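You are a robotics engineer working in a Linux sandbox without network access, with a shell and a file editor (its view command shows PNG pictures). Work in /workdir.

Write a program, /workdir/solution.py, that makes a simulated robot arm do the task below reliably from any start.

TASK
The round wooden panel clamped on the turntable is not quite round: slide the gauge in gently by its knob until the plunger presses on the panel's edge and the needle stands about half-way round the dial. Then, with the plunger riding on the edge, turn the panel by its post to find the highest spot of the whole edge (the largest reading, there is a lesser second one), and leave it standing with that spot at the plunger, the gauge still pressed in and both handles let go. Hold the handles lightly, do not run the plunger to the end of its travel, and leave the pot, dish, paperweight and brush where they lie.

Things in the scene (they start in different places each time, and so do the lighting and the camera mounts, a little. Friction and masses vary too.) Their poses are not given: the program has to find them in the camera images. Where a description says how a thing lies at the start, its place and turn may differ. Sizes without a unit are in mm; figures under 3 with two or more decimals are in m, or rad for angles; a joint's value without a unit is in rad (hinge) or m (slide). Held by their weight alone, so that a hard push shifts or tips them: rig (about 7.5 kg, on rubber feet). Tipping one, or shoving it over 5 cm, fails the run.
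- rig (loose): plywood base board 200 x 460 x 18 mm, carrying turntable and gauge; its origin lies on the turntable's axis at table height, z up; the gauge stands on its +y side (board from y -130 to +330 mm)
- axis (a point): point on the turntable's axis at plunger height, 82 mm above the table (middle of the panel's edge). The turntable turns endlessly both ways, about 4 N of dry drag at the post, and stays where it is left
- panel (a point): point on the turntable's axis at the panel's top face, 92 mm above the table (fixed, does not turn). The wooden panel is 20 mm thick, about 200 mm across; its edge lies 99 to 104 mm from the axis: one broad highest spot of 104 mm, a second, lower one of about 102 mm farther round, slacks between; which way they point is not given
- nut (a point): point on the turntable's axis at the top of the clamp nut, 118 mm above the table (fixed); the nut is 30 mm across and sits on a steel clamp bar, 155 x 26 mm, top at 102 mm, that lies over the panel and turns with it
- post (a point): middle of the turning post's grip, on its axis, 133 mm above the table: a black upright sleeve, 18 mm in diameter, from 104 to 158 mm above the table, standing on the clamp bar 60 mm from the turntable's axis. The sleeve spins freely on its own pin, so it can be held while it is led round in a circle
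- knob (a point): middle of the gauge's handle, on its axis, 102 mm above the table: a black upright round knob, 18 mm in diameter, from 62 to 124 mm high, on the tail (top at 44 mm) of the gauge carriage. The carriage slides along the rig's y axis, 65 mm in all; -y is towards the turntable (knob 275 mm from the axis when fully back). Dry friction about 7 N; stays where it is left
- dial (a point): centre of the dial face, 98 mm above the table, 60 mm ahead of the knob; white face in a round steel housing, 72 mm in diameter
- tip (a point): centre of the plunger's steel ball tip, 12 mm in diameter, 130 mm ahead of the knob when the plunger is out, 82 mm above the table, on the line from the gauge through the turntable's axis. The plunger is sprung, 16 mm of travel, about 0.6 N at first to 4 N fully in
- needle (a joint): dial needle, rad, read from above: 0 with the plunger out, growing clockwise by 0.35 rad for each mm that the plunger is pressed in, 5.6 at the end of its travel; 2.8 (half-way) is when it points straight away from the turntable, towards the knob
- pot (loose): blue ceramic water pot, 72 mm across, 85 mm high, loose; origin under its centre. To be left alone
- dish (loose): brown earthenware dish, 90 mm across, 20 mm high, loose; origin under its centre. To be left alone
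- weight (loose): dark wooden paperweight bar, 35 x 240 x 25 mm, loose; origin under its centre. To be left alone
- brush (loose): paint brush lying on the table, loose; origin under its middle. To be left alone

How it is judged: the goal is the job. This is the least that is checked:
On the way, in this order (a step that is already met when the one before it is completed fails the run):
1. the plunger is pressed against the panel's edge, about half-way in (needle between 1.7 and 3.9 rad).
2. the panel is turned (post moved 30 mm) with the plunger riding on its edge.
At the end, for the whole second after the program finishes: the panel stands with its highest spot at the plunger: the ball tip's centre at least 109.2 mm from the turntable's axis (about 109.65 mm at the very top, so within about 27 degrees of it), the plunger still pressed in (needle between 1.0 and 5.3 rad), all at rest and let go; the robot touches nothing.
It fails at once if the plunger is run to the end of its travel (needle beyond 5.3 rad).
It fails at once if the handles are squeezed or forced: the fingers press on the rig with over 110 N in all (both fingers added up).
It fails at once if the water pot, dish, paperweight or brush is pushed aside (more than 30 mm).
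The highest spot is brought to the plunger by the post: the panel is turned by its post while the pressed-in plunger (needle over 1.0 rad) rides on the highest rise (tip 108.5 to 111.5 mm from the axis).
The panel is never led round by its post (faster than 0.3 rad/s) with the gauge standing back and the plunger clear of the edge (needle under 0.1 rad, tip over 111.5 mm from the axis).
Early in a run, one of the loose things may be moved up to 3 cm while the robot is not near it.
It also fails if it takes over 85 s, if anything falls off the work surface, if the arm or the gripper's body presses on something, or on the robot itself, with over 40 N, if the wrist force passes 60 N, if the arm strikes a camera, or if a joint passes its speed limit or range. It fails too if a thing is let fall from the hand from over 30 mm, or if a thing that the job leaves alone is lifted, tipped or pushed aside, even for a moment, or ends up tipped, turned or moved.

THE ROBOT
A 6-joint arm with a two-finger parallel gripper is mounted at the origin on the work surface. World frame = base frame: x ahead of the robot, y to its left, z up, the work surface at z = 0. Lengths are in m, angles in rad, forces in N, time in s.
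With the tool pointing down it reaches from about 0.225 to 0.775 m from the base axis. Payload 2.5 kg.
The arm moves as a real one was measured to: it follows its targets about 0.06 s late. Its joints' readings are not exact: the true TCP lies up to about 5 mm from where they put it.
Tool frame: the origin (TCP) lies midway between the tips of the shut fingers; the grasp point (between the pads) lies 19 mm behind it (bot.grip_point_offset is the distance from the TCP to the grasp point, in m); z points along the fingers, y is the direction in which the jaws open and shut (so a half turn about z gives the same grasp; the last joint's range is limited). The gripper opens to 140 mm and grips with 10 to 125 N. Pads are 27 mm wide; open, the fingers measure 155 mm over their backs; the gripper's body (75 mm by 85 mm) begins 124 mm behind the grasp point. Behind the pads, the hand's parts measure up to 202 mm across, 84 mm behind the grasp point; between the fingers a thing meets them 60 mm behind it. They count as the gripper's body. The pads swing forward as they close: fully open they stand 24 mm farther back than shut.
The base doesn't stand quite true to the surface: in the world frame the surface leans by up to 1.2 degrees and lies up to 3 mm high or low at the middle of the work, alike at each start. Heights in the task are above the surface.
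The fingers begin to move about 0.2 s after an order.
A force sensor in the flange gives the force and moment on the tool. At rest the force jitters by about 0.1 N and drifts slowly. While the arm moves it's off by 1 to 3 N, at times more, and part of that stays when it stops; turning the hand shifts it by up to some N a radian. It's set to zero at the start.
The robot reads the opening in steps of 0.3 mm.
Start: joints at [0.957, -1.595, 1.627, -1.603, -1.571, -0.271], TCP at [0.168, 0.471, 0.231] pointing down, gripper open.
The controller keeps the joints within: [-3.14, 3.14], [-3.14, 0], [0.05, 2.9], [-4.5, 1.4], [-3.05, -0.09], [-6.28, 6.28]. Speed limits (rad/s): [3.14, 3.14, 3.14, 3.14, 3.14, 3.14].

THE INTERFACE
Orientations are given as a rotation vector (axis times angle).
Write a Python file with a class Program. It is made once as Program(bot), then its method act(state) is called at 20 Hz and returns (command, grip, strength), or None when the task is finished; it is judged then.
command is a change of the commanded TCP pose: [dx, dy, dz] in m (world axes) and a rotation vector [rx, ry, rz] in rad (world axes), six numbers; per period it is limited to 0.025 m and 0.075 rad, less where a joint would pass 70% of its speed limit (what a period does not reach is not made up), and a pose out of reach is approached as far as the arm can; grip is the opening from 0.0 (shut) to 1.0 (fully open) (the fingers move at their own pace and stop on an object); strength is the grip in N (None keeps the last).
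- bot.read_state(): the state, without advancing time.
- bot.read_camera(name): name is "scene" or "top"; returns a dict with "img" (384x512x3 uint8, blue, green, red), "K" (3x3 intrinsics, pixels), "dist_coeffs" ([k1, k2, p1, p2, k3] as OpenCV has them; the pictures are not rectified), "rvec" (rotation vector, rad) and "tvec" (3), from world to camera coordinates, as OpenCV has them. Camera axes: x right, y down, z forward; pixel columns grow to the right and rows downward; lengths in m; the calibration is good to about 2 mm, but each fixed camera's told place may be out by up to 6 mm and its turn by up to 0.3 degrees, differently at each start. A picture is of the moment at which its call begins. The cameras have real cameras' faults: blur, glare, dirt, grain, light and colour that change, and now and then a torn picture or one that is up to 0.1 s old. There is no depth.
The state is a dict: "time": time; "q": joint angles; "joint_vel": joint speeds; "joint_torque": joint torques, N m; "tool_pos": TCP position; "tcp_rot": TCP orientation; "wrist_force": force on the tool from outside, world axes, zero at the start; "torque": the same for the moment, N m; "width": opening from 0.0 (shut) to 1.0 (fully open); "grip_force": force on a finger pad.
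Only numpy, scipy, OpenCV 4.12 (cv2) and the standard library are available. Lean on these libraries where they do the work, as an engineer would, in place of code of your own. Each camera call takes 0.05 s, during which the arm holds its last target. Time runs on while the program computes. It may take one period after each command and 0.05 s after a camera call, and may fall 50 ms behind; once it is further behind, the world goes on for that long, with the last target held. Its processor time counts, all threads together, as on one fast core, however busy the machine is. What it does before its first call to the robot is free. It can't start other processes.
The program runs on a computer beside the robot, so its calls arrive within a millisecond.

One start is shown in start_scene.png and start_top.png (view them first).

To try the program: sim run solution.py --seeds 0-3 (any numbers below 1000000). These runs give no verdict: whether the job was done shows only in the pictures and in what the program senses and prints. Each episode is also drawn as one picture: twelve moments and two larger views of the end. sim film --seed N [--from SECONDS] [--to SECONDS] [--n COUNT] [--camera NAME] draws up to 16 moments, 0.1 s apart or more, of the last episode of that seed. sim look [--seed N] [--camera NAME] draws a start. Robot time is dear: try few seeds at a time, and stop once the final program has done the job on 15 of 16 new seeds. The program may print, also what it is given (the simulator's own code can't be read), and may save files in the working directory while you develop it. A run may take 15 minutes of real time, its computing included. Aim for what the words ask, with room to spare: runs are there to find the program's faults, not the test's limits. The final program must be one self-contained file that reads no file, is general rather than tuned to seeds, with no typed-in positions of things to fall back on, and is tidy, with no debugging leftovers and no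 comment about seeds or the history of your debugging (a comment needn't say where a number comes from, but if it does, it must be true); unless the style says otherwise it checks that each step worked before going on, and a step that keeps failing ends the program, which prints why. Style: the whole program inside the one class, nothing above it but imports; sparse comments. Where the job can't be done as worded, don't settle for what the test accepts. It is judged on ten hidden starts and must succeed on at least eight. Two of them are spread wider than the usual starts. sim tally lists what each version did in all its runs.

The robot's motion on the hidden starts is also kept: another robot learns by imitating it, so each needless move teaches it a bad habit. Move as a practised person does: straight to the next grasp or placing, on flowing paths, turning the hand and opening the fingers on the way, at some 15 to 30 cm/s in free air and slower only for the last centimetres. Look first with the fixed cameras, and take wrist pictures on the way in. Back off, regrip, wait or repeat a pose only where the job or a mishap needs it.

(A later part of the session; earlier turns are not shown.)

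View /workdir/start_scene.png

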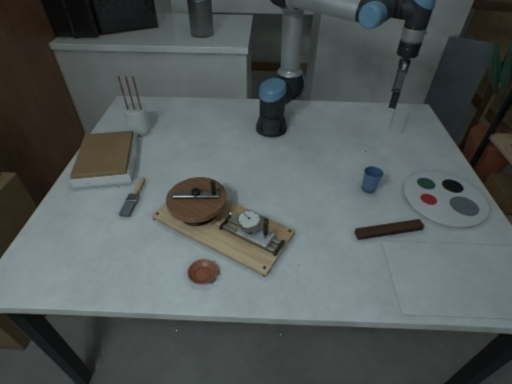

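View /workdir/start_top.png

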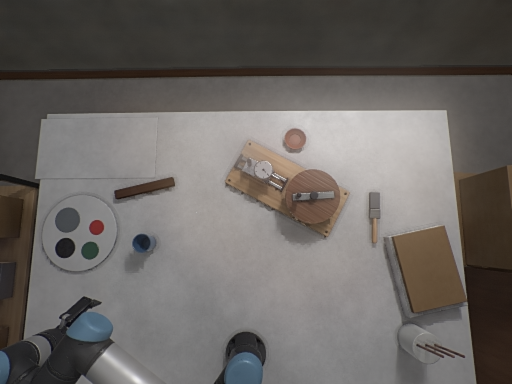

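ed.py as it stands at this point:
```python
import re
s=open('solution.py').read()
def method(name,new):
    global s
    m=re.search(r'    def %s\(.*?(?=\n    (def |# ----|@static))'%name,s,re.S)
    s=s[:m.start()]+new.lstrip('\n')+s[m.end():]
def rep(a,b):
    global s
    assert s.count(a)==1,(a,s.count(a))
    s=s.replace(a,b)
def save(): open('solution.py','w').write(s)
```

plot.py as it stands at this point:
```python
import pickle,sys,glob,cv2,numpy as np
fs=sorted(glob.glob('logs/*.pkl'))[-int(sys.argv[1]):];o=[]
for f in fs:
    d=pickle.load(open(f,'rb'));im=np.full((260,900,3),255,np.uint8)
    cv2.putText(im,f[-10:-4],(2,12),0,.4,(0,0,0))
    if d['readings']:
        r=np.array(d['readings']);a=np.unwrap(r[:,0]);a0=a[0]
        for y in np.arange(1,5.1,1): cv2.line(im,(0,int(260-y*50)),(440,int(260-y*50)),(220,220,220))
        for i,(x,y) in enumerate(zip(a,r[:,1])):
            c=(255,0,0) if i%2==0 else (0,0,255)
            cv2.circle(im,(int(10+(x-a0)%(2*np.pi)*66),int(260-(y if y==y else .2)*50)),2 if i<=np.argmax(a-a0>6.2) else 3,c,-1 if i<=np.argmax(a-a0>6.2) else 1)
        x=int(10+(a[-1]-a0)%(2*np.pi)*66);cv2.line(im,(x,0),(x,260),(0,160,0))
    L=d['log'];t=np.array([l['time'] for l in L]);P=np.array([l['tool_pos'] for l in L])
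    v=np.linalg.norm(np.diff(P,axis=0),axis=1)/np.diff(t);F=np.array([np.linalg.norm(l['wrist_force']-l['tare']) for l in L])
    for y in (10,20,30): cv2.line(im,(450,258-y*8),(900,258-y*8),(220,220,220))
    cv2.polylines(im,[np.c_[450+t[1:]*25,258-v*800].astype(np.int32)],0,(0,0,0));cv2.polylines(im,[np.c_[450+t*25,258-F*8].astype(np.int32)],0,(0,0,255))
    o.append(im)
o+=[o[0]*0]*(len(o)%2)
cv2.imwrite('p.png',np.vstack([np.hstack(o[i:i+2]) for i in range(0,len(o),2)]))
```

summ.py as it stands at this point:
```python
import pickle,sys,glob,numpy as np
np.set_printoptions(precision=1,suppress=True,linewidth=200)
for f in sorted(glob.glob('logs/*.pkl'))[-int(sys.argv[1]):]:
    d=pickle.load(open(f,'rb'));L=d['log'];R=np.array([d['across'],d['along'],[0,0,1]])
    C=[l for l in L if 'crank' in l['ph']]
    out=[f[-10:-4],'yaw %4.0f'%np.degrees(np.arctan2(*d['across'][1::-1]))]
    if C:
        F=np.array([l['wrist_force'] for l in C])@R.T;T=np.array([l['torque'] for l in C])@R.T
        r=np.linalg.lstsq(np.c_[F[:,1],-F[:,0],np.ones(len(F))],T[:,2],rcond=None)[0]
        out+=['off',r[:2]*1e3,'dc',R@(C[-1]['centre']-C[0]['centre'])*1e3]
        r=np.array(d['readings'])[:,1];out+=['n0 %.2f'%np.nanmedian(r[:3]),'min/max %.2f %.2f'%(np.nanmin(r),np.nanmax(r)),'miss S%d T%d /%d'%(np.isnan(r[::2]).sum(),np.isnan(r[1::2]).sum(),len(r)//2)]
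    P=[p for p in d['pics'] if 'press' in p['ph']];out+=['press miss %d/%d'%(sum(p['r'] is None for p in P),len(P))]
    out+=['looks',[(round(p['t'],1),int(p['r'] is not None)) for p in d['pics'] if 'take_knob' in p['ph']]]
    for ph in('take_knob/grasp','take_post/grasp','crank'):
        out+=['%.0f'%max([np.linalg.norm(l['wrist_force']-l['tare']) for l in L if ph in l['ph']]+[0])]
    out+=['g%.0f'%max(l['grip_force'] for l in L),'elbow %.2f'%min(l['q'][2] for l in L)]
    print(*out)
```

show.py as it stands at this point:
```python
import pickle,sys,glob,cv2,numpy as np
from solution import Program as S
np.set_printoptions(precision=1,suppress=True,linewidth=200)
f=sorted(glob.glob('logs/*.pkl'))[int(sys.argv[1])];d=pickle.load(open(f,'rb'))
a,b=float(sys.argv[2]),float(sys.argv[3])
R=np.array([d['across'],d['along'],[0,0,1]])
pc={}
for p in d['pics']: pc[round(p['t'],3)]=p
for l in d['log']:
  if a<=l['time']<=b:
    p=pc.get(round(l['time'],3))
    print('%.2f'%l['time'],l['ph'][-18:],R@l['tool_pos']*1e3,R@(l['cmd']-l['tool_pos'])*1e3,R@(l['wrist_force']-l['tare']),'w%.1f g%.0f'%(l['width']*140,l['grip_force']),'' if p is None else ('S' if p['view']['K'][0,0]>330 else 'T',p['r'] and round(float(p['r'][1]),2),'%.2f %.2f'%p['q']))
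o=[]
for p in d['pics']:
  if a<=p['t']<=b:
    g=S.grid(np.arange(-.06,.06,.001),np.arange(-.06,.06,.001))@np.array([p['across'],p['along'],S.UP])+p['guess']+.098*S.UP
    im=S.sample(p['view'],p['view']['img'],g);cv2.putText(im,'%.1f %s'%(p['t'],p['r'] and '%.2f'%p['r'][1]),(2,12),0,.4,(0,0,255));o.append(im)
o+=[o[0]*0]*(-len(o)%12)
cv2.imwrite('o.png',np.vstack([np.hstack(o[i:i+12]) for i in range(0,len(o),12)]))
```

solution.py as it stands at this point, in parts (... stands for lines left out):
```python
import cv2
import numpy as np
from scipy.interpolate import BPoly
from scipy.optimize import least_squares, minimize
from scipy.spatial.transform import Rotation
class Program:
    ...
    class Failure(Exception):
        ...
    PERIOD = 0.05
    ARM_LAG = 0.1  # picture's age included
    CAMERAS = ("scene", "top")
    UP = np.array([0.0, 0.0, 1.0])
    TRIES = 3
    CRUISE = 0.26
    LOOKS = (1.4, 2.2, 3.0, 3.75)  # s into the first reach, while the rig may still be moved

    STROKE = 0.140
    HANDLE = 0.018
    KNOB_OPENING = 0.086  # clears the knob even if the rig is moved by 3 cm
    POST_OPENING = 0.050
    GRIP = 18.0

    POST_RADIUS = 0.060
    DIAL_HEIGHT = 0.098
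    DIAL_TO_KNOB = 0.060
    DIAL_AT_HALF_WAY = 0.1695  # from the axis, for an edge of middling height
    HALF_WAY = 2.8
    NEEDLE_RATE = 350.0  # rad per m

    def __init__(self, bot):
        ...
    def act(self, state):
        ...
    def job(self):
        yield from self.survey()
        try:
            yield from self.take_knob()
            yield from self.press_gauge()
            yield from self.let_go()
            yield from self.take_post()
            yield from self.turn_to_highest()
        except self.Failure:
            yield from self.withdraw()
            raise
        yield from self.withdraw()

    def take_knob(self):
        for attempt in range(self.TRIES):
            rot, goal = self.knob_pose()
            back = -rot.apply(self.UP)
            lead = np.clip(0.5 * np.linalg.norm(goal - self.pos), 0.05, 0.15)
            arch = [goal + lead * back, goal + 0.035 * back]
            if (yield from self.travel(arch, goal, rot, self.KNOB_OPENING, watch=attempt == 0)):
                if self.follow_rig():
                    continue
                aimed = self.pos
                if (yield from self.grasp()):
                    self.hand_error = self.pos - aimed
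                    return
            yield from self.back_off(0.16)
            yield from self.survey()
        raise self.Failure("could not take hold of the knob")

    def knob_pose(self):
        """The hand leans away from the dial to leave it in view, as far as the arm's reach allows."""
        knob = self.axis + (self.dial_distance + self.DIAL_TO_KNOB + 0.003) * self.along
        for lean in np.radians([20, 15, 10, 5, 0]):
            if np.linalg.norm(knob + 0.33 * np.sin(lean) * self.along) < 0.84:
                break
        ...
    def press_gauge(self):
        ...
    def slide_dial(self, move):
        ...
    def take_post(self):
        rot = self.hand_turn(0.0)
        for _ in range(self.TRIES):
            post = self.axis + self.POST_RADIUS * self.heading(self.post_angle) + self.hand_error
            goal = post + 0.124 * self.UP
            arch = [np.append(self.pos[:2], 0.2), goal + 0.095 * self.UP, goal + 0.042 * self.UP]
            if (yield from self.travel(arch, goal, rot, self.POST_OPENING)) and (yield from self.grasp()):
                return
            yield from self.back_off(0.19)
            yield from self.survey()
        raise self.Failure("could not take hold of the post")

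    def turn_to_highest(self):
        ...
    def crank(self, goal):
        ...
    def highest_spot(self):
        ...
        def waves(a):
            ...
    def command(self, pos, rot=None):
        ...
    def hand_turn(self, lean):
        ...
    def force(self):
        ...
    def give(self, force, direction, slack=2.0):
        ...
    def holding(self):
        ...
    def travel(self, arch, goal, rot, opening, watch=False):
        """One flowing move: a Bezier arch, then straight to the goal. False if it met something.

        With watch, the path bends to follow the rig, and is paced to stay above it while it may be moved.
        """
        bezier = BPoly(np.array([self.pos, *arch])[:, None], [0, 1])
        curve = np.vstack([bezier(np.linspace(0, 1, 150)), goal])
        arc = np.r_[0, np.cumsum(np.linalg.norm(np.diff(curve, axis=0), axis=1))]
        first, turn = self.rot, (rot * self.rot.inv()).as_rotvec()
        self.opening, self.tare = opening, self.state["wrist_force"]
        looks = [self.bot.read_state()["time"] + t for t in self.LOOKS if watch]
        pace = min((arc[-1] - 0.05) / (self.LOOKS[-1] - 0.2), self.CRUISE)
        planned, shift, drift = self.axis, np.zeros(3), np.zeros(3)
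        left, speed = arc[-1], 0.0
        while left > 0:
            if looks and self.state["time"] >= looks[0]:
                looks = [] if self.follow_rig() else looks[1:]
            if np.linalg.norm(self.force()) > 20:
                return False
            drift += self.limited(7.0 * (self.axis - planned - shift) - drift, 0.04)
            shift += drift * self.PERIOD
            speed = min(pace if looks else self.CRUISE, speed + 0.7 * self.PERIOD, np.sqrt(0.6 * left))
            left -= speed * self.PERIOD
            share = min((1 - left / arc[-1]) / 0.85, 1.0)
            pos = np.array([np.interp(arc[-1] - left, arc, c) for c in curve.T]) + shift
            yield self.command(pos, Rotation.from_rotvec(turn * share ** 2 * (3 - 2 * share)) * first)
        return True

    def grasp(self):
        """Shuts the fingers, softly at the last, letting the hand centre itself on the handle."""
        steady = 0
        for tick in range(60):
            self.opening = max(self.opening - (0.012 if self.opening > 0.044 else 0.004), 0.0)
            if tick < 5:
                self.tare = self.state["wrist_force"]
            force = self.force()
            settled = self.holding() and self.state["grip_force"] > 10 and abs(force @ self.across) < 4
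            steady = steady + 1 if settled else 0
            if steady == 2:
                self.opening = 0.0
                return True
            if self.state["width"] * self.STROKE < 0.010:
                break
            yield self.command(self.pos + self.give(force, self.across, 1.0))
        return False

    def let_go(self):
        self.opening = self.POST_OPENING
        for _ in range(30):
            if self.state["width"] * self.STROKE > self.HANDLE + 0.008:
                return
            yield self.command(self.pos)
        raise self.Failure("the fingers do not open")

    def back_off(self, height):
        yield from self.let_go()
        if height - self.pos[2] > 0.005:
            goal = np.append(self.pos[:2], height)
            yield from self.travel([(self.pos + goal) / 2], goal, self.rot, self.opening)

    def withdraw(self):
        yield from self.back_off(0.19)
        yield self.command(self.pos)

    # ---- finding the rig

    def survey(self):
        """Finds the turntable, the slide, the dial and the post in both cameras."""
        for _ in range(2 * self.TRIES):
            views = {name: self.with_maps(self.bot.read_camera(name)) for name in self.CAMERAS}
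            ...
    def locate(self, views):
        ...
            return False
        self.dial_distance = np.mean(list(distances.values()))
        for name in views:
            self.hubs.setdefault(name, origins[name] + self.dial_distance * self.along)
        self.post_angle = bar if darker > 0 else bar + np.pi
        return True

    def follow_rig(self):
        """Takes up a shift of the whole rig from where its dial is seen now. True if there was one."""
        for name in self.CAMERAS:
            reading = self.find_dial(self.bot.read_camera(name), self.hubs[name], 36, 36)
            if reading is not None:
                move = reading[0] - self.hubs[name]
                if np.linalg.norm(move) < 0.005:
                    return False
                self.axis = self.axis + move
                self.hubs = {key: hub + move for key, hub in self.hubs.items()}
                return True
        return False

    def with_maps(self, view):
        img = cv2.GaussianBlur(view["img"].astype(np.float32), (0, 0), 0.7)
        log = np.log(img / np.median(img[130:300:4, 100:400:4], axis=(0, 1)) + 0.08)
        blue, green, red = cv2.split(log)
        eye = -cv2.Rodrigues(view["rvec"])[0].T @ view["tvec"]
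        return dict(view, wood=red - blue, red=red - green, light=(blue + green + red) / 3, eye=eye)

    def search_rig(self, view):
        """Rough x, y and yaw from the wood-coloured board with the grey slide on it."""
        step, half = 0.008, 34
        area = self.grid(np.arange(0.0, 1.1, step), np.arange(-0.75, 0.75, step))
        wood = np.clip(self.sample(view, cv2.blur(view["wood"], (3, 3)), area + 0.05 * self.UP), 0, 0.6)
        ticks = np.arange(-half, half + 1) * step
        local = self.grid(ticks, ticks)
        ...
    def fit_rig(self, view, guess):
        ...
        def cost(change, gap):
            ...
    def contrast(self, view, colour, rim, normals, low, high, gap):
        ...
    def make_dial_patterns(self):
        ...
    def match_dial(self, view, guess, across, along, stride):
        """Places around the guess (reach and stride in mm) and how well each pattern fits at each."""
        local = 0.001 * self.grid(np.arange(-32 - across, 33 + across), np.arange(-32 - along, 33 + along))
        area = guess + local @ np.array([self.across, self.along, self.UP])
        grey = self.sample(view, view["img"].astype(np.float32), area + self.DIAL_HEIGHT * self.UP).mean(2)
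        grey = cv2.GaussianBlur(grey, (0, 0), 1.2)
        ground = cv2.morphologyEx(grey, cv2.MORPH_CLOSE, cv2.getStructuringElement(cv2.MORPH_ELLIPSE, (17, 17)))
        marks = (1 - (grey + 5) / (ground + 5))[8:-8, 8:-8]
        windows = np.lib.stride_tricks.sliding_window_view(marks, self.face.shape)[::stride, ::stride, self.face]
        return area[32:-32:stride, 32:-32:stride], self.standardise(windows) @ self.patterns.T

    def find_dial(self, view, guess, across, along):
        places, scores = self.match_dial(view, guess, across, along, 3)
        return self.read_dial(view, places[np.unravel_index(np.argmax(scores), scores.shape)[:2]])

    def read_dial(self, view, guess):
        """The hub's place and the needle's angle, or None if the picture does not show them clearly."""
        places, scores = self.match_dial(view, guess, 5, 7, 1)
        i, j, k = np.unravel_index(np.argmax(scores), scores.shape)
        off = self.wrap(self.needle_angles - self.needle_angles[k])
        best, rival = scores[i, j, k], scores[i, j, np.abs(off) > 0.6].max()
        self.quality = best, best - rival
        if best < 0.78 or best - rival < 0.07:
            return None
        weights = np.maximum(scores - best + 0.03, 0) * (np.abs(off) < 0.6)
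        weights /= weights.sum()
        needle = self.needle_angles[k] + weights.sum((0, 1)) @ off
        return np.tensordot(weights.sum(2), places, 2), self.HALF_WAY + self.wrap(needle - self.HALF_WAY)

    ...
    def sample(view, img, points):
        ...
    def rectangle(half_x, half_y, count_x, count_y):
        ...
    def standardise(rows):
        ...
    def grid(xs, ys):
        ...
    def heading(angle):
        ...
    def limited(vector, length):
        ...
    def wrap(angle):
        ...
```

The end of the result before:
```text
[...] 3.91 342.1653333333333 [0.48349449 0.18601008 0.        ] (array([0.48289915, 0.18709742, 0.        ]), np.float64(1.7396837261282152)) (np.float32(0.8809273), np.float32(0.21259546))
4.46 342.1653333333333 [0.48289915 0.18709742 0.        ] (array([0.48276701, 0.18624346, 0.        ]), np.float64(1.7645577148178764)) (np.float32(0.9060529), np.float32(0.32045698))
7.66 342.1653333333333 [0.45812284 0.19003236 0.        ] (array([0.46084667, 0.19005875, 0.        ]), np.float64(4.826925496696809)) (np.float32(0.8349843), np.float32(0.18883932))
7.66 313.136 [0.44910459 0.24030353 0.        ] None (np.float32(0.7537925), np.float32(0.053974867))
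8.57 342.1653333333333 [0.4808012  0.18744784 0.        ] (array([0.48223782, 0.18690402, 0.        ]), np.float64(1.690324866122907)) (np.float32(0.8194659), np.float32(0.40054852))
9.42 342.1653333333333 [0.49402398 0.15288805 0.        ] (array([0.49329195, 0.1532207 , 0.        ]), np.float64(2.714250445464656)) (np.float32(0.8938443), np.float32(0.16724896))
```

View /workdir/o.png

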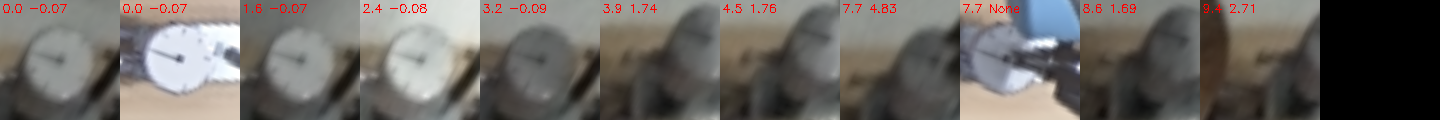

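```bash
cd /workdir; cat > e3.py <<'E'
from ed import *
method('take_knob','''
    def take_knob(self):
        for attempt in range(self.TRIES):
            rot, goal = self.knob_pose()
            back = -rot.apply(self.UP)
            lead = np.clip(0.5 * np.linalg.norm(goal - self.pos), 0.05, 0.15)
            arch = [goal + lead * back, goal + 0.035 * back]
            if (yield from self.travel(arch, goal, rot, self.KNOB_OPENING, watch=attempt == 0)):
                if self.follow_rig():
                    yield from self.move_to(self.knob_pose()[1])
                aimed = self.pos
                if (yield from self.grasp()):
                    self.hand_error = self.pos - aimed
                    return
            yield from self.back_off(0.12)
            yield from self.survey()
        raise self.Failure("could not take hold of the knob")
''')
rep('''            yield from self.back_off(0.19)
            yield from self.survey()''','''            yield from self.back_off(0.10)
            yield from self.survey(with_dial=False)''')
method('let_go','''
    def let_go(self):
        self.opening = max(self.state["width"] * self.STROKE + 0.01, self.POST_OPENING)
        for _ in range(30):
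            if self.state["width"] * self.STROKE > self.HANDLE + 0.008 and self.state["grip_force"] < 1:
                return
            yield self.command(self.pos)
        raise self.Failure("the fingers do not open")
''')
method('back_off','''
    def move_to(self, goal):
        yield from self.travel([(self.pos + goal) / 2], goal, self.rot, self.opening)

    def back_off(self, distance):
        yield from self.let_go()
        yield from self.move_to(self.pos - distance * self.rot.apply(self.UP))
''')
rep('''
    def withdraw(self):
        yield from self.back_off(0.19)
        yield self.command(self.pos)
''','')
rep('''        except self.Failure:
            yield from self.withdraw()
            raise
        yield from self.withdraw()
''','''        except self.Failure:
            yield from self.back_off(0.06)
            raise
        yield from self.back_off(0.06)
''')
rep('''            if self.state["width"] * self.STROKE < 0.010:
                break
            yield self.command(self.pos + self.give(force, self.across, 1.0))
''','''            width = self.state["width"] * self.STROKE
            if width < 0.010 or (width > 0.050 and self.state["grip_force"] > 5) or np.linalg.norm(force) > 40:
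                break
            yield self.command(self.pos + self.give(force, self.across, 1.0) + self.give(force, self.UP))
''')
rep("self.hand_error = self.pos - aimed","self.hand_error = (self.pos - aimed) @ self.across * self.across")
method('survey','''
    def survey(self, with_dial=True):
        for _ in range(2 * self.TRIES):
            views = {name: self.with_maps(self.bot.read_camera(name)) for name in self.CAMERAS}
            if self.locate_rig(views) and (not with_dial or self.locate_dial(views)):
                return
            yield self.command(self.pos)
        raise self.Failure("the rig was not found in the pictures")
''')
method('locate','''
    def locate_rig(self, views):
        """Finds the turntable's axis, the slide's direction and the post. False if the cameras disagree."""
        top = self.fit_rig(views["top"], self.search_rig(views["top"]))
        scene = self.fit_rig(views["scene"], top)
        apart = scene - top
        apart[3] = self.wrap(2 * apart[3]) / 2
        if np.any(np.abs(apart) > [0.035, 0.025, 0.08, 0.15]):
            return False
        # The slanting scene view mixes up distance and height, so it counts for little along x.
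        x, y, yaw, bar = top + apart * [0.2, 0.5, 0.2, 0.3]
        self.axis = np.array([x, y, 0.0])
        self.across, self.along = self.heading(yaw), self.heading(yaw + np.pi / 2)
        # Each camera's calibration is a little out, so each keeps its own places for the axis and the hub.
        self.origins = {"top": np.append(top[:2], 0), "scene": np.append(scene[:2], 0)}
        self.panel_picture = self.panel_patch(views["scene"], 0)

        darker = 0.0
        for name, view in views.items():
            ends = self.origins[name] + self.POST_RADIUS * self.heading(bar + np.array([0, np.pi]))
            sleeves = ends[:, None] + np.linspace(0.115, 0.155, 9)[:, None] * self.UP
            darker += np.diff(self.sample(view, view["light"], sleeves).mean(1))[0]
        self.post_angle = bar if darker > 0 else bar + np.pi
        return abs(darker) > 0.2

    def locate_dial(self, views):
        """Finds the dial on the slide, with its needle at zero."""
        at_rest = np.abs(self.wrap(self.needle_angles)) < 0.2
        self.hubs = {}
        for name, view in views.items():
            places, scores = self.match_dial(view, self.origins[name] + 0.2 * self.along, 8, 26, 2)
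            scores = scores[:, :, at_rest].max(2)
            reading = self.read_dial(view, places[np.unravel_index(np.argmax(scores), scores.shape)])
            if reading is not None and abs(reading[1]) < 0.35:
                self.hubs[name] = reading[0]
        distances = [(hub - self.origins[name]) @ self.along for name, hub in self.hubs.items()]
        if not distances or np.ptp(distances) > 0.008:
            return False
        self.dial_distance = np.mean(distances)
        for name in views:
            self.hubs.setdefault(name, self.origins[name] + self.dial_distance * self.along)
        return True
''')
method('follow_rig','''
    def follow_rig(self):
        """Takes up a shift of the whole rig since it was last seen. True if there was one."""
        patch = self.panel_patch(self.with_maps(self.bot.read_camera("scene")), 15)
        match = cv2.matchTemplate(patch, self.panel_picture, cv2.TM_CCOEFF_NORMED)
        match = cv2.resize(match, None, fx=9, fy=9, interpolation=cv2.INTER_CUBIC)
        _, score, _, (j, i) = cv2.minMaxLoc(match)
        move = np.append(np.array([i, j]) - len(match) // 2, 0) * self.PATCH_STEP / 9
        self.track = score, move
        if score < 0.7 or np.linalg.norm(move) < 0.004:
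            return False
        self.axis = self.axis + move
        for name in self.CAMERAS:
            self.origins[name] = self.origins[name] + move
            self.hubs[name] = self.hubs[name] + move
        return True

    def panel_patch(self, view, margin):
        """The panel and its clamp bar in the scene picture, as if seen from above."""
        ticks = np.arange(-38 - margin, 39 + margin) * self.PATCH_STEP
        return self.sample(view, view["wood"], self.origins["scene"] + self.grid(ticks, ticks) + 0.095 * self.UP)
''')
rep("    POST_RADIUS = 0.060\n","    PATCH_STEP = 0.003\n    POST_RADIUS = 0.060\n")
method('find_dial','')
s_=open('ed.py').read()
rep('''        return area[32:-32:stride, 32:-32:stride], self.standardise(windows) @ self.patterns.T
''','''        scores = self.standardise(windows) @ self.patterns.T
        # A place where the face is not evenly light is not the dial, or the hand hides part of it.
        disc = self.face.astype(np.uint8)
        even = (cv2.erode(ground, disc) / (cv2.dilate(ground, disc) + 1))[32:-32:stride, 32:-32:stride]
        self.even = even
        return area[32:-32:stride, 32:-32:stride], scores * (even > 0.0)[:, :, None]
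''')
rep("self.quality = best, best - rival","self.quality = best, best - rival, self.even[i, j]")
save()
E
python3 e3.py; cat > t6.py <<'E'
import pickle,glob,cv2,numpy as np,time
from solution import Program
np.set_printoptions(precision=2,suppress=True,linewidth=200)
class B:
    def read_state(s): return pickle.load(open(glob.glob('data/s*')[0],'rb'))['state']
    def read_camera(s,n): return s.v
s=Program(B())
for f in sorted(glob.glob('logs/*')):
    d=pickle.load(open(f,'rb'));P=d['pics']
    v={'scene':s.with_maps(P[0]['view']),'top':s.with_maps(P[1]['view'])}
    print(f[-10:-4],s.locate_rig(v),s.locate_dial(v),s.dial_distance)
    for p in P[2:8]:
        if p['view']['K'][0,0]>330:
            s.bot.v=p['view'];t=time.process_time();r=s.follow_rig();t=time.process_time()-t
            rd=s.read_dial(p['view'],s.hubs['scene'])
            print('   %.1f'%p['t'],r,'%.2f'%s.track[0],s.track[1]*1e3,'%.3f'%t,rd and ((rd[0]-s.hubs['scene'])*1e3,round(rd[1],2)),np.array(s.quality))
    Q=[]
    for p in P:
        r=s.read_dial(p['view'],p['guess']);Q.append((r is not None,p['view']['K'][0,0]>330,*s.quality))
    Q=np.array(Q)
    for c in (1,0): print(' even ok',np.sort(Q[(Q[:,0]==1)&(Q[:,1]==c),4])[:8],'rej',Q[(Q[:,0]==0)&(Q[:,1]==c),2:].tolist().__len__(),np.sort(Q[(Q[:,0]==0)&(Q[:,1]==c),4]))
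E
OMP_NUM_THREADS=1 python3 t6.py
```

```text
601365 True True 0.20177881985691848
   1.4 False 1.00 [-1.  1.  0.] 0.014 (array([ 0.35, -0.05,  0.  ]), np.float64(0.0)) [0.96 0.26 0.91]
   2.1 False 1.00 [-1.    1.33  0.  ] 0.011 (array([ 0.21, -0.06,  0.  ]), np.float64(-0.0)) [0.96 0.27 0.91]
   2.3 True 0.99 [22.33 -8.    0.  ] 0.010 (array([ 0.54, -1.83,  0.  ]), np.float64(-0.01)) [0.97 0.29 0.89]
   3.6 False 0.99 [-1.33 -1.    0.  ] 0.010 (array([-2.93, -1.44,  0.  ]), np.float64(-0.04)) [0.96 0.27 0.9 ]
   3.7 False 0.99 [-1.33 -0.67  0.  ] 0.009 (array([-2.96, -1.48,  0.  ]), np.float64(-0.03)) [0.96 0.27 0.9 ]
   3.8 False 0.99 [-1.33 -0.67  0.  ] 0.009 (array([-3.  , -4.15,  0.  ]), np.float64(0.01)) [0.96 0.29 0.89]
 even ok [0.87 0.88 0.88 0.88 0.88 0.89 0.89 0.89] rej 2 [0.92 0.93]
 even ok [0.93 0.93 0.93 0.93 0.93 0.94 0.95 0.95] rej 1 [0.96]
796956 True True 0.21280627471771996
   1.8 True 1.00 [14. 10.  0.] 0.013 (array([1.25, 0.66, 0.  ]), np.float64(0.01)) [0.97 0.29 0.88]
   2.5 False 1.00 [1.33 1.   0.  ] 0.012 (array([0.65, 0.18, 0.  ]), np.float64(0.01)) [0.97 0.32 0.78]
   2.7 False 1.00 [1.33 1.   0.  ] 0.013 (array([2.12, 0.39, 0.  ]), np.float64(0.06)) [0.95 0.21 0.81]
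   3.6 False 1.00 [1.33 0.67 0.  ] 0.012 (array([2.17, 0.95, 0.  ]), np.float64(0.02)) [0.98 0.29 0.69]
   3.7 False 1.00 [1.33 0.67 0.  ] 0.012 (array([2.15, 0.66, 0.  ]), np.float64(0.04)) [0.97 0.3  0.67]
   3.8 False 1.00 [1.33 0.67 0.  ] 0.012 (array([ 0.42, -1.33,  0.  ]), np.float64(0.01)) [0.98 0.32 0.74]
 even ok [0.67 0.68 0.68 0.69 0.69 0.69 0.69 0.7 ] rej 0 []
 even ok [0.91 0.92 0.92 0.92 0.93 0.93 0.93 0.93] rej 0 []
506140 True True 0.2067881667239531
   1.4 False 1.00 [-0.67 -0.67  0.  ] 0.012 (array([0.04, 0.07, 0.  ]), np.float64(0.02)) [0.96 0.25 0.85]
   2.1 True 1.00 [21.33 -7.67  0.  ] 0.012 (array([-0.66, -0.56,  0.  ]), np.float64(-0.0)) [0.97 0.25 0.85]
   2.4 False 1.00 [-1.33 -1.    0.  ] 0.011 (array([-1.4 , -0.59,  0.  ]), np.float64(-0.01)) [0.96 0.28 0.81]
   3.5 False 1.00 [-1.33 -0.67  0.  ] 0.011 (array([-1.45,  0.73,  0.  ]), np.float64(0.01)) [0.95 0.26 0.75]
   3.6 False 1.00 [-1.33 -0.67  0.  ] 0.013 (array([-1.36,  0.9 ,  0.  ]), np.float64(0.01)) [0.95 0.25 0.75]
   3.7 False 1.00 [-1.67 -1.    0.  ] 0.013 (array([-2.08, -1.18,  0.  ]), np.float64(-0.01)) [0.95 0.25 0.71]
 even ok [0.59 0.61 0.62 0.63 0.64 0.66 0.66 0.68] rej 1 [0.93]
 even ok [0.95 0.95 0.95 0.96 0.96 0.96 0.96 0.96] rej 0 []
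990216 True True 0.20453283907623906
   1.6 False 1.00 [0.67 0.   0.  ] 0.011 (array([0.12, 0.07, 0.  ]), np.float64(-0.02)) [0.97 0.3  0.86]
   2.4 False 1.00 [ 0.33 -0.33  0.  ] 0.011 (array([0.21, 0.16, 0.  ]), np.float64(-0.0)) [0.97 0.3  0.89]
   3.2 True 1.00 [23. -2.  0.] 0.012 (array([ 0.77, -0.93,  0.  ]), np.float64(0.0)) [0.97 0.29 0.86]
   4.3 False 1.00 [ 1. -1.  0.] 0.013 (array([ 1.24, -0.53,  0.  ]), np.float64(0.0)) [0.96 0.24 0.84]
   5.3 False 1.00 [ 0.67 -1.    0.  ] 0.013 (array([ 1.01, -0.57,  0.  ]), np.float64(0.01)) [0.97 0.28 0.87]
   5.4 False 1.00 [ 0.67 -1.    0.  ] 0.012 (array([ 1.1 , -0.57,  0.  ]), np.float64(0.02)) [0.97 0.28 0.87]
 even ok [0.77 0.78 0.79 0.81 0.81 0.82 0.82 0.83] rej 0 []
 even ok [0.8  0.83 0.83 0.84 0.86 0.86 0.87 0.87] rej 1 [0.87]
005375 True True 0.2073608715565861
   1.6 False 0.99 [-1.   -0.33  0.  ] 0.012 (array([-0.27, -0.01,  0.  ]), np.float64(-0.07)) [0.98 0.29 0.91]
   2.4 False 0.99 [-1.33 -0.33  0.  ] 0.013 (array([-0.65,  0.11,  0.  ]), np.float64(-0.08)) [0.96 0.24 0.88]
   3.2 False 0.99 [-0.67  0.    0.  ] 0.012 (array([-0.53,  0.31,  0.  ]), np.float64(-0.09)) [0.94 0.19 0.83]
   3.9 True 0.98 [-25.67  11.     0.  ] 0.012 (array([-0.7, -2.5,  0. ]), np.float64(0.07)) [0.89 0.31 0.57]
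   4.5 False 0.99 [0.67 1.   0.  ] 0.012 (array([-1.05,  0.13,  0.  ]), np.float64(0.06)) [0.82 0.42 0.56]
   7.7 False 0.98 [0.33 0.67 0.  ] 0.011 None [0.67 0.07 0.43]
 even ok [0.36 0.44 0.45 0.45 0.47 0.83 0.88 0.91] rej 0 []
 even ok [0.98] rej 1 [0.4]
861785 True True 0.2057667520497688
   1.6 False 0.99 [-0.67  0.    0.  ] 0.011 (array([ 0.19, -0.09,  0.  ]), np.float64(-0.05)) [0.98 0.33 0.83]
   2.4 False 0.99 [1. 1. 0.] 0.010 (array([-0.17,  0.38,  0.  ]), np.float64(-0.05)) [0.98 0.32 0.84]
   3.2 True 0.99 [  3.33 -16.33   0.  ] 0.011 (array([-0.11,  0.16,  0.  ]), np.float64(0.03)) [0.89 0.14 0.89]
   4.2 False 0.98 [0.67 1.   0.  ] 0.010 (array([0.18, 0.35, 0.  ]), np.float64(0.03)) [0.87 0.09 0.84]
   5.1 False 0.98 [0.67 0.67 0.  ] 0.010 (array([ 0.32, -0.05,  0.  ]), np.float64(0.05)) [0.89 0.15 0.87]
   5.2 False 0.98 [0.67 1.   0.  ] 0.011 (array([0.35, 0.03, 0.  ]), np.float64(0.07)) [0.88 0.12 0.87]
 even ok [0.76 0.8  0.81 0.82 0.83 0.83 0.83 0.83] rej 2 [0.84 0.92]
 even ok [0.4  0.43 0.66 0.77 0.8  0.84 0.85 0.85] rej 8 [0.4  0.41 0.41 0.45 0.46 0.47 0.52 0.54]
819372 True True 0.2036521054678265
   1.6 False 1.00 [ 1.   -0.67  0.  ] 0.014 (array([0.13, 0.02, 0.  ]), np.float64(-0.0)) [0.98 0.3  0.91]
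   2.4 False 1.00 [ 1.   -0.67  0.  ] 0.014 (array([0.13, 0.03, 0.  ]), np.float64(0.01)) [0.98 0.3  0.89]
   3.2 True 0.99 [17.33 -8.    0.  ] 0.013 (array([ 0.89, -0.33,  0.  ]), np.float64(-0.01)) [0.99 0.34 0.94]
   4.2 False 1.00 [ 1.33 -1.    0.  ] 0.012 (array([ 0.95, -0.24,  0.  ]), np.float64(-0.0)) [0.98 0.35 0.86]
   5.2 False 1.00 [-0.67 -0.67  0.  ] 0.013 (array([-1.64, -0.45,  0.  ]), np.float64(-0.0)) [0.98 0.32 0.85]
   5.3 False 0.99 [-0.67 -1.    0.  ] 0.013 (array([-1.64, -0.38,  0.  ]), np.float64(-0.01)) [0.98 0.32 0.85]
 even ok [0.8  0.81 0.82 0.84 0.84 0.85 0.85 0.85] rej 0 []
 even ok [0.81 0.85 0.85 0.85 0.86 0.86 0.86 0.87] rej 5 [0.26 0.28 0.28 0.37 0.77]
```

```bash
cd /workdir; cat > e4.py <<'E'
from ed import *
rep('''        match = cv2.resize(match, None, fx=9, fy=9, interpolation=cv2.INTER_CUBIC)
        _, score, _, (j, i) = cv2.minMaxLoc(match)
        move = np.append(np.array([i, j]) - len(match) // 2, 0) * self.PATCH_STEP / 9
        self.track = score, move
        if score < 0.7 or''','''        weights = np.maximum(match - match.max() + 0.03, 0)
        ticks = np.arange(-15, 16) * self.PATCH_STEP
        move = np.tensordot(weights / weights.sum(), self.grid(ticks, ticks), 2)
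        self.track = match.max(), move
        if match.max() < 0.7 or''')
rep("(even > 0.0)","(even > 0.45)")
rep("\n\n\n    def read_dial","\n\n    def read_dial")
save()
E
python3 e4.py; OMP_NUM_THREADS=1 python3 t6.py | grep -v even | cut -c1-100 | tail -28
python3 - <<'E'
s=open('tail.txt').read()
s=s.replace('''    def phase(s):''','''    def follow_rig(s):
        r = super().follow_rig(); s.ev.append((round(s.state["time"],1), round(float(s.track[0]),2), int(np.linalg.norm(s.track[1])*1e3), int(s.state["tool_pos"][2]*1e3))); return r
    def phase(s):''').replace("pics=s.pics,","pics=s.pics, ev=s.ev,")
open('tail.txt','w').write(s)
s=open('summ.py').read()
s=s.replace("P=[p for p in d['pics'] if 'press' in p['ph']]","tt={l['time'] for l in L if 'press' in l['ph']};P=[p for p in d['pics'] if p['t'] in tt]")
s=s.replace("[(round(p['t'],1),int(p['r'] is not None)) for p in d['pics'] if 'take_knob' in p['ph']]","[e for e in d['ev'] if e[2]>1 or e[1]<.95],'minq %.2f %.2f'%tuple(np.min([(p['q'][0],p['q'][2]) for p in P if p['r']]+[(1,1)],0))")
open('summ.py','w').write(s)
s=open('show.py').read().replace("'%.2f %.2f'%p['q']","'%.2f %.2f %.2f'%p['q']");open('show.py','w').write(s)
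E
cat solution.py tail.txt > dev.py; sim run dev.py --seeds 5,7-13 | grep -v -e drawn -e printed; python3 summ.py 8; python3 plot.py 8
```

View /workdir/p.png

```text
990216 True True 0.20453283907623906
   1.6 False 1.00 [-0.07 -0.02  0.  ] 0.011 (array([0.12, 0.07, 0.  ]), np.float64(-0.02)) [0.97 0.3
   2.4 False 1.00 [-0.16 -0.09  0.  ] 0.011 (array([0.21, 0.16, 0.  ]), np.float64(-0.0)) [0.97 0.3 
   3.2 True 1.00 [23.25 -2.64  0.  ] 0.012 (array([ 0.55, -0.24,  0.  ]), np.float64(0.0)) [0.96 0.2
   4.3 False 1.00 [0.2  0.02 0.  ] 0.011 (array([0.93, 0.13, 0.  ]), np.float64(0.0)) [0.96 0.25 0.8
   5.3 False 1.00 [-0.35 -0.02  0.  ] 0.012 (array([0.68, 0.03, 0.  ]), np.float64(0.01)) [0.97 0.28
   5.4 False 1.00 [-0.3  -0.11  0.  ] 0.014 (array([0.77, 0.04, 0.  ]), np.float64(0.02)) [0.97 0.28
005375 True True 0.2073608715565861
   1.6 False 0.99 [-0.84 -0.14  0.  ] 0.011 (array([-0.27, -0.01,  0.  ]), np.float64(-0.07)) [0.98 
   2.4 False 0.99 [-1.22 -0.09  0.  ] 0.012 (array([-0.65,  0.11,  0.  ]), np.float64(-0.08)) [0.96 
   3.2 False 0.99 [-0.48  0.01  0.  ] 0.012 (array([-0.53,  0.31,  0.  ]), np.float64(-0.09)) [0.94 
   3.9 True 0.98 [-25.87  11.27   0.  ] 0.013 (array([-0.5, -2.8,  0. ]), np.float64(0.07)) [0.89 0.
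   4.5 False 0.98 [0.32 0.42 0.  ] 0.013 (array([-0.76, -0.12,  0.  ]), np.float64(0.07)) [0.82 0.41
   7.7 False 0.98 [-0.06 -0.25  0.  ] 0.015 None [0.41 0.01 0.45]
861785 True True 0.2057667520497688
   1.6 False 0.99 [-0.27  0.22  0.  ] 0.013 (array([ 0.19, -0.09,  0.  ]), np.float64(-0.05)) [0.98 
   2.4 False 0.99 [0.18 0.41 0.  ] 0.014 (array([-0.17,  0.38,  0.  ]), np.float64(-0.05)) [0.98 0.3
   3.2 True 0.98 [  2.98 -16.37   0.  ] 0.012 (array([0.31, 0.22, 0.  ]), np.float64(0.04)) [0.88 0.
   4.2 False 0.98 [0.46 0.58 0.  ] 0.013 (array([0.45, 0.35, 0.  ]), np.float64(0.03)) [0.87 0.09 0.
   5.1 False 0.98 [0.37 0.24 0.  ] 0.013 (array([ 0.6 , -0.05,  0.  ]), np.float64(0.05)) [0.88 0.15
   5.2 False 0.98 [0.26 0.37 0.  ] 0.012 (array([0.64, 0.05, 0.  ]), np.float64(0.06)) [0.88 0.11 0.
819372 True True 0.2036521054678265
   1.6 False 1.00 [ 0.12 -0.03  0.  ] 0.013 (array([0.13, 0.02, 0.  ]), np.float64(-0.0)) [0.98 0.3 
   2.4 False 1.00 [ 0.11 -0.07  0.  ] 0.012 (array([0.13, 0.03, 0.  ]), np.float64(0.01)) [0.98 0.3 
   3.2 True 0.99 [17.74 -8.44  0.  ] 0.013 (array([0.51, 0.13, 0.  ]), np.float64(-0.01)) [0.98 0.33
   4.2 False 1.00 [0.08 0.05 0.  ] 0.015 (array([0.52, 0.18, 0.  ]), np.float64(-0.0)) [0.97 0.35 0.
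   5.2 False 0.99 [-1.1   0.12  0.  ] 0.014 (array([-1.99, -0.02,  0.  ]), np.float64(0.0)) [0.98 0.
   5.3 False 0.99 [-0.96 -0.03  0.  ] 0.013 (array([-2.03,  0.07,  0.  ]), np.float64(-0.01)) [0.98 
seed 5: stopped at 22.76 s: the program stopped with an error, or used up its computing time (22.76 s, 0.06 s of it while the program computed)
  peaks (forces smoothed over 0.04 s; joint_speed as a share of its limit): {'wrist_N': 20.14, 'joint_speed': 0.25}
    Traceback (most recent call last):
      File "/workdir/dev.py", line 530, in act
        pickle.dump(dict(log=s.log, pics=s.pics, ev=s.ev, readings=getattr(s,"readings",None), across=s.across, along=s.along), open(s.name, "wb"))
        ~~~~~~~~~~~^^^^^^^^^^^^^^^^^^^^^^^^^^^^^^^^^^^^^^^^^^^^^^^^^^^^^^^^^^^^^^^^^^^^^^^^^^^^^^^^^^^^^^^^^^^^^^^^^^^^^^^^^^^^^^^^^^^^^^^^^^^^^^^^
    OSError: [Errno 27] File too large
    Stopped: the dial readings did not confirm a highest spot
    logs/r1799222252827056518.pkl hand_error [1.6 0.6 0. ] dial 198.3
seed 7: ran (19.01 s, 0.11 s of it while the program computed)
  peaks (forces smoothed over 0.04 s; joint_speed as a share of its limit): {'wrist_N': 21.89, 'joint_speed': 0.23}
    Highest spot at the plunger: needle 4.03 rad, top of the turn 4.00 rad
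    logs/r1799222253279913549.pkl hand_error [2.9 0.3 0. ] dial 169.7
seed 8: ran (16.77 s, 0.07 s of it while the program computed)
  peaks (forces smoothed over 0.04 s; joint_speed as a share of its limit): {'wrist_N': 15.52, 'joint_speed': 0.27}
    Highest spot at the plunger: needle 3.72 rad, top of the turn 3.74 rad
    logs/r1799222253298635579.pkl hand_error [-0.9 -0.2 -0. ] dial 168.0
seed 9: ran (17.64 s, 0.09 s of it while the program computed)
  peaks (forces smoothed over 0.04 s; joint_speed as a share of its limit): {'wrist_N': 37.57, 'joint_speed': 0.34}
    Highest spot at the plunger: needle 3.36 rad, top of the turn 3.39 rad
    logs/r1799222253477465966.pkl hand_error [-4.2 -2.7 -0. ] dial 170.1
seed 10: ran (19.23 s, 0.08 s of it while the program computed)
  peaks (forces smoothed over 0.04 s; joint_speed as a share of its limit): {'wrist_N': 13.0, 'joint_speed': 0.23}
    Highest spot at the plunger: needle 3.44 rad, top of the turn 3.42 rad
    logs/r1799222346525703741.pkl hand_error [ 0.6 -0.2  0. ] dial 170.2
seed 11: ran (18.54 s, 0.14 s of it while the program computed)
  peaks (forces smoothed over 0.04 s; joint_speed as a share of its limit): {'wrist_N': 21.43, 'joint_speed': 0.27}
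    Highest spot at the plunger: needle 4.16 rad, top of the turn 4.16 rad
    logs/r1799222355359763768.pkl hand_error [3.1 0.3 0. ] dial 169.5
seed 12: ran (18.16 s, 0.06 s of it while the program computed)
  peaks (forces smoothed over 0.04 s; joint_speed as a share of its limit): {'wrist_N': 13.37, 'joint_speed': 0.22}
    Highest spot at the plunger: needle 3.77 rad, top of the turn 3.75 rad
    logs/r1799222365535310180.pkl hand_error [ 0.9 -0.1  0. ] dial 169.7
seed 13: ran (16.98 s, 0.08 s of it while the program computed)
  peaks (forces smoothed over 0.04 s; joint_speed as a share of its limit): {'wrist_N': 19.82, 'joint_speed': 0.31}
    Highest spot at the plunger: needle 3.75 rad, top of the turn 3.71 rad
    logs/r1799222408331846981.pkl hand_error [-1.2 -0.3 -0. ] dial 168.3
8 run
Traceback (most recent call last):
  File "/workdir/summ.py", line 4, in <module>
    d=pickle.load(open(f,'rb'));L=d['log'];R=np.array([d['across'],d['along'],[0,0,1]])
_pickle.UnpicklingError: pickle data was truncated
Traceback (most recent call last):
  File "/workdir/plot.py", line 4, in <module>
    d=pickle.load(open(f,'rb'));im=np.full((260,900,3),255,np.uint8)
_pickle.UnpicklingError: pickle data was truncated
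```

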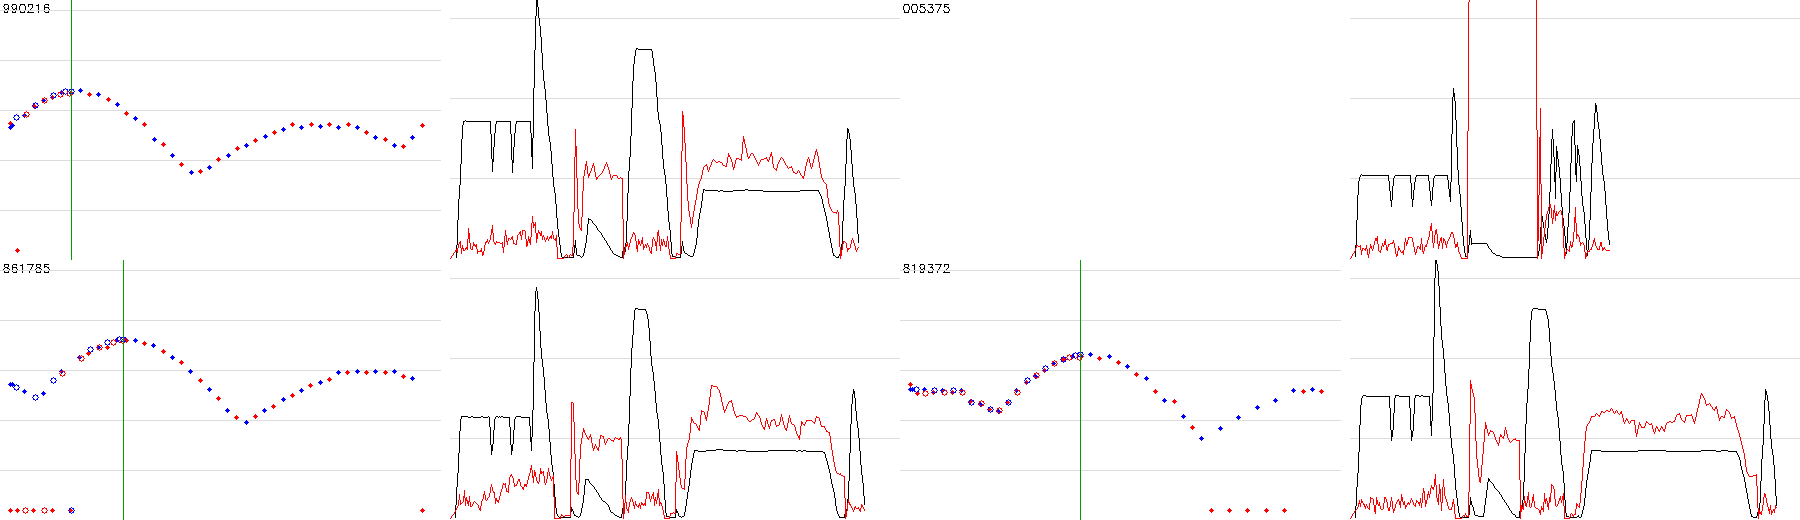

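```bash
cd /workdir; rm logs/r1799222252827056518.pkl; python3 summ.py 7; sed -i 's/s.pics.append(dict/if len(s.pics) < 100: s.pics.append(dict/' tail.txt; cat solution.py tail.txt > dev.py; cat >> dev.py <<'E'
    def take_post(s):
        raise s.Failure("probe")
        yield
E
sim run dev.py --seeds 5 | grep -v drawn;  python3 show.py -1 4.4 8 | head -50; python3 -c "
import cv2;cv2.imwrite('o.png',cv2.resize(cv2.imread('o.png')[:,:720],None,fx=2.4,fy=2.4,interpolation=2)*2)"
```

View /workdir/o.png

```text
913549 yaw    5 off [-0.7 -0.6] dc [-1.1  0.3 -0.2] n0 2.74 min/max 2.35 4.03 miss S2 T8 /35 press miss 0/17 looks [(3.2, 1.0, 15, 197)] minq 0.91 0.87 15 4 16 g20 elbow 1.23
635579 yaw   14 off [-0.1  0.1] dc [-1.1  0.7 -0. ] n0 2.66 min/max 2.12 3.76 miss S4 T2 /30 press miss 1/16 looks [(1.6, 1.0, 15, 228)] minq 0.90 0.92 13 4 17 g20 elbow 1.49
465966 yaw   32 off [ 0.6 -0.3] dc [-0.9 -0.1  0.7] n0 2.73 min/max 1.74 3.39 miss S0 T7 /33 press miss 0/14 looks [(1.6, 0.99, 19, 228)] minq 0.88 0.79 39 14 15 g20 elbow 1.08
703741 yaw  -15 off [-0.3 -3.4] dc [-0.2  0.5  0.6] n0 2.67 min/max 1.76 3.44 miss S1 T1 /38 press miss 0/14 looks [(3.9, 0.99, 20, 156)] minq 0.86 0.87 7 2 16 g20 elbow 1.37
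763768 yaw    6 off [-0.   2.3] dc [ 1.4 -0.3 -0.2] n0 2.67 min/max 2.56 4.19 miss S1 T4 /33 press miss 0/17 looks [(3.2, 1.0, 26, 196)] minq 0.90 0.90 18 4 16 g20 elbow 1.54
310180 yaw   -9 off [-2.3 -1.3] dc [-0.5  0.1  0.3] n0 2.64 min/max 2.10 3.80 miss S1 T10 /36 press miss 0/14 looks [(2.4, 1.0, 16, 219)] minq 0.96 0.89 10 3 16 g20 elbow 0.94
846981 yaw   15 off [ 0.2 -2.8] dc [-2.1  1.1 -0.2] n0 2.63 min/max 2.11 3.77 miss S0 T6 /32 press miss 3/15 looks [(1.6, 1.0, 27, 227)] minq 0.85 0.69 19 6 16 g20 elbow 1.63
seed 5: ran (8.11 s, 0.06 s of it while the program computed)
  peaks (forces smoothed over 0.04 s; joint_speed as a share of its limit): {'wrist_N': 20.14, 'joint_speed': 0.13}
  printed:
    Stopped: probe
    logs/r1799222519528114093.pkl hand_error [1.6 0.6 0. ] dial 198.3
1 run
4.41 take_knob/travel [500.8 120.2 100.1] [-0.8 -0.5 -3.8] [-0.4  0.6 -0.1] w86.0 g0 
4.46 take_knob/grasp [500.2 119.9  97.8] [-0.2 -0.2 -1.5] [0. 0. 0.] w86.0 g0 
4.56 take_knob/grasp [499.9 119.7  96.2] [0.1 0.  0.1] [0. 0. 0.] w86.0 g0 
4.61 take_knob/grasp [499.9 119.7  96.3] [0.1 0.  0.1] [0. 0. 0.] w86.0 g0 
4.66 take_knob/grasp [500.  119.7  96.3] [0. 0. 0.] [0. 0. 0.] w86.0 g0 
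4.71 take_knob/grasp [500.  119.7  96.3] [0. 0. 0.] [0. 0. 0.] w86.0 g0 
4.76 take_knob/grasp [500.  119.7  96.3] [-0.  0. -0.] [ 0.2 -0.  -0.4] w76.2 g0 
4.81 take_knob/grasp [500.  119.7  96.3] [0. 0. 0.] [-0.   0.1 -0.5] w64.4 g0 
4.86 take_knob/grasp [500.  119.7  96.3] [0. 0. 0.] [ 0.4  0.  -0.2] w52.3 g0 
4.91 take_knob/grasp [500.  119.7  96.3] [ 0.  0. -0.] [-0.2 -0.1 -0.4] w40.3 g0 
4.96 take_knob/grasp [500.  119.7  96.3] [ 0. -0.  0.] [ 0.  -0.1 -0.3] w34.2 g0 
5.01 take_knob/grasp [500.  119.7  96.3] [-0.  0.  0.] [-0.1 -0.2  0.1] w30.1 g0 
5.06 take_knob/grasp [500.  119.7  96.3] [ 0.  0. -0.] [ 0.1  0.1 -0. ] w26.3 g0 
5.11 take_knob/grasp [500.2 119.7  96.4] [-0.1 -0.  -0.1] [ 5.   0.1 -2.9] w22.2 g2 
5.16 take_knob/grasp [501.4 119.7  96.7] [-0.5 -0.1 -0.7] [ 18.2  -1.  -10.7] w18.6 g9 
5.21 take_knob/grasp [501.8 119.8  96.6] [-0.4 -0.1 -0.7] [13.1  1.2 -3.2] w16.7 g21 
5.26 take_knob/grasp [502.  119.8  96.5] [-0.4 -0.1 -0.6] [7.2 1.9 3.4] w16.7 g21 
5.31 take_knob/grasp [502.1 119.8  96.5] [-0.4 -0.1 -0.4] [3.6 1.7 5.2] w16.7 g21 
5.36 press_gauge [502.2 119.8  96.5] [-0.5 -2.6 -0.3] [2.3 2.1 5. ] w16.7 g21 ('S', -0.01, '0.95 0.26 0.81')
5.46 press_gauge [502.2 119.5  96.5] [-0.5 -7.4 -0.2] [2.  8.5 5.2] w16.7 g21 ('S', -0.02, '0.96 0.29 0.79')
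5.56 press_gauge [502.2 117.3  96.6] [ -0.5 -10.2  -0.2] [2.5 9.7 3.4] w16.7 g21 ('S', 0.04, '0.96 0.26 0.83')
5.66 press_gauge [502.1 112.4  96.6] [-0.4 -3.6 -0.2] [ 0.9 10.   2. ] w16.7 g21 ('S', 2.25, '0.87 0.10 0.82')
5.76 press_gauge [502.1 108.3  96.7] [-0.4  1.4 -0.3] [2.7 5.2 1.9] w16.7 g21 ('S', None, '0.84 0.06 0.79')
5.86 let_go [502.  108.6  96.7] [-0.3  1.1 -0.3] [ 2.7 -4.6 -0.1] w16.7 g20 ('T', None, '0.81 0.01 0.84')
5.96 let_go [502.1 108.9  96.7] [-0.3  0.8 -0.3] [ 3.  -6.  -0.5] w16.7 g20 
6.01 let_go [502.1 108.9  96.7] [-0.3  0.9 -0.3] [ 3.3 -6.2 -0.7] w16.7 g20 
6.06 let_go [502.1 108.9  96.7] [-0.3  0.8 -0.3] [ 3.2 -6.1 -0.7] w16.7 g20 
6.11 let_go [502.1 108.9  96.6] [-0.3  0.9 -0.3] [ 2.8 -6.5 -0.6] w16.7 g20 
6.16 off/move_to/travel [501.8 109.4  96.4] [-0.1  0.9  1.6] [0. 0. 0.] w26.6 g0 
6.21 off/move_to/travel [501.6 109.7  96.6] [0.1 1.8 4.8] [-0.4 -0.2 -1.1] w39.2 g0 
6.26 off/move_to/travel [501.5 110.3  97.9] [0.2 3.  8.3] [-0.1 -0.1 -2.1] w49.3 g0 
6.31 off/move_to/travel [501.5 111.4 100.9] [ 0.2  4.3 11.9] [-0.9 -0.  -2.2] w49.9 g0 
6.36 off/move_to/travel [501.5 113.1 105.6] [ 0.3  5.3 14.7] [ 0.8 -0.8 -1.8] w49.9 g0 
6.41 off/move_to/travel [501.5 115.4 111.9] [ 0.2  5.5 15.2] [-0.1 -0.7 -1.3] w49.9 g0 
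6.46 off/move_to/travel [501.7 118.  119.1] [ 0.1  5.1 14. ] [ 0.7 -0.4 -1.1] w49.9 g0 
6.51 off/move_to/travel [501.8 120.5 126.1] [-0.1  4.5 12.3] [ 1.3 -1.  -0.8] w49.9 g0 
6.56 off/move_to/travel [501.9 122.8 132.3] [-0.1  3.8 10.6] [-0.7 -1.4 -0.4] w49.9 g0 
6.61 off/move_to/travel [501.9 124.8 137.7] [-0.1  3.2  8.9] [ 0.   0.3 -1.8] w49.9 g0 
6.66 off/move_to/travel [501.9 126.4 142.3] [-0.1  2.6  7.2] [ 1.9 -1.2  1.1] w49.9 g0 
6.71 off/move_to/travel [501.9 127.8 146.2] [-0.1  2.   5.5] [ 0.1 -0.2  0.2] w49.9 g0 
6.76 off/move_to/travel [501.9 128.9 149.2] [-0.1  1.3  3.6] [-0.5 -1.1  0. ] w49.9 g0 
6.81  [501.9 129.7 151.4] [-0.1  0.5  1.4] [-0.3  0.1  0.6] w49.9 g0
```

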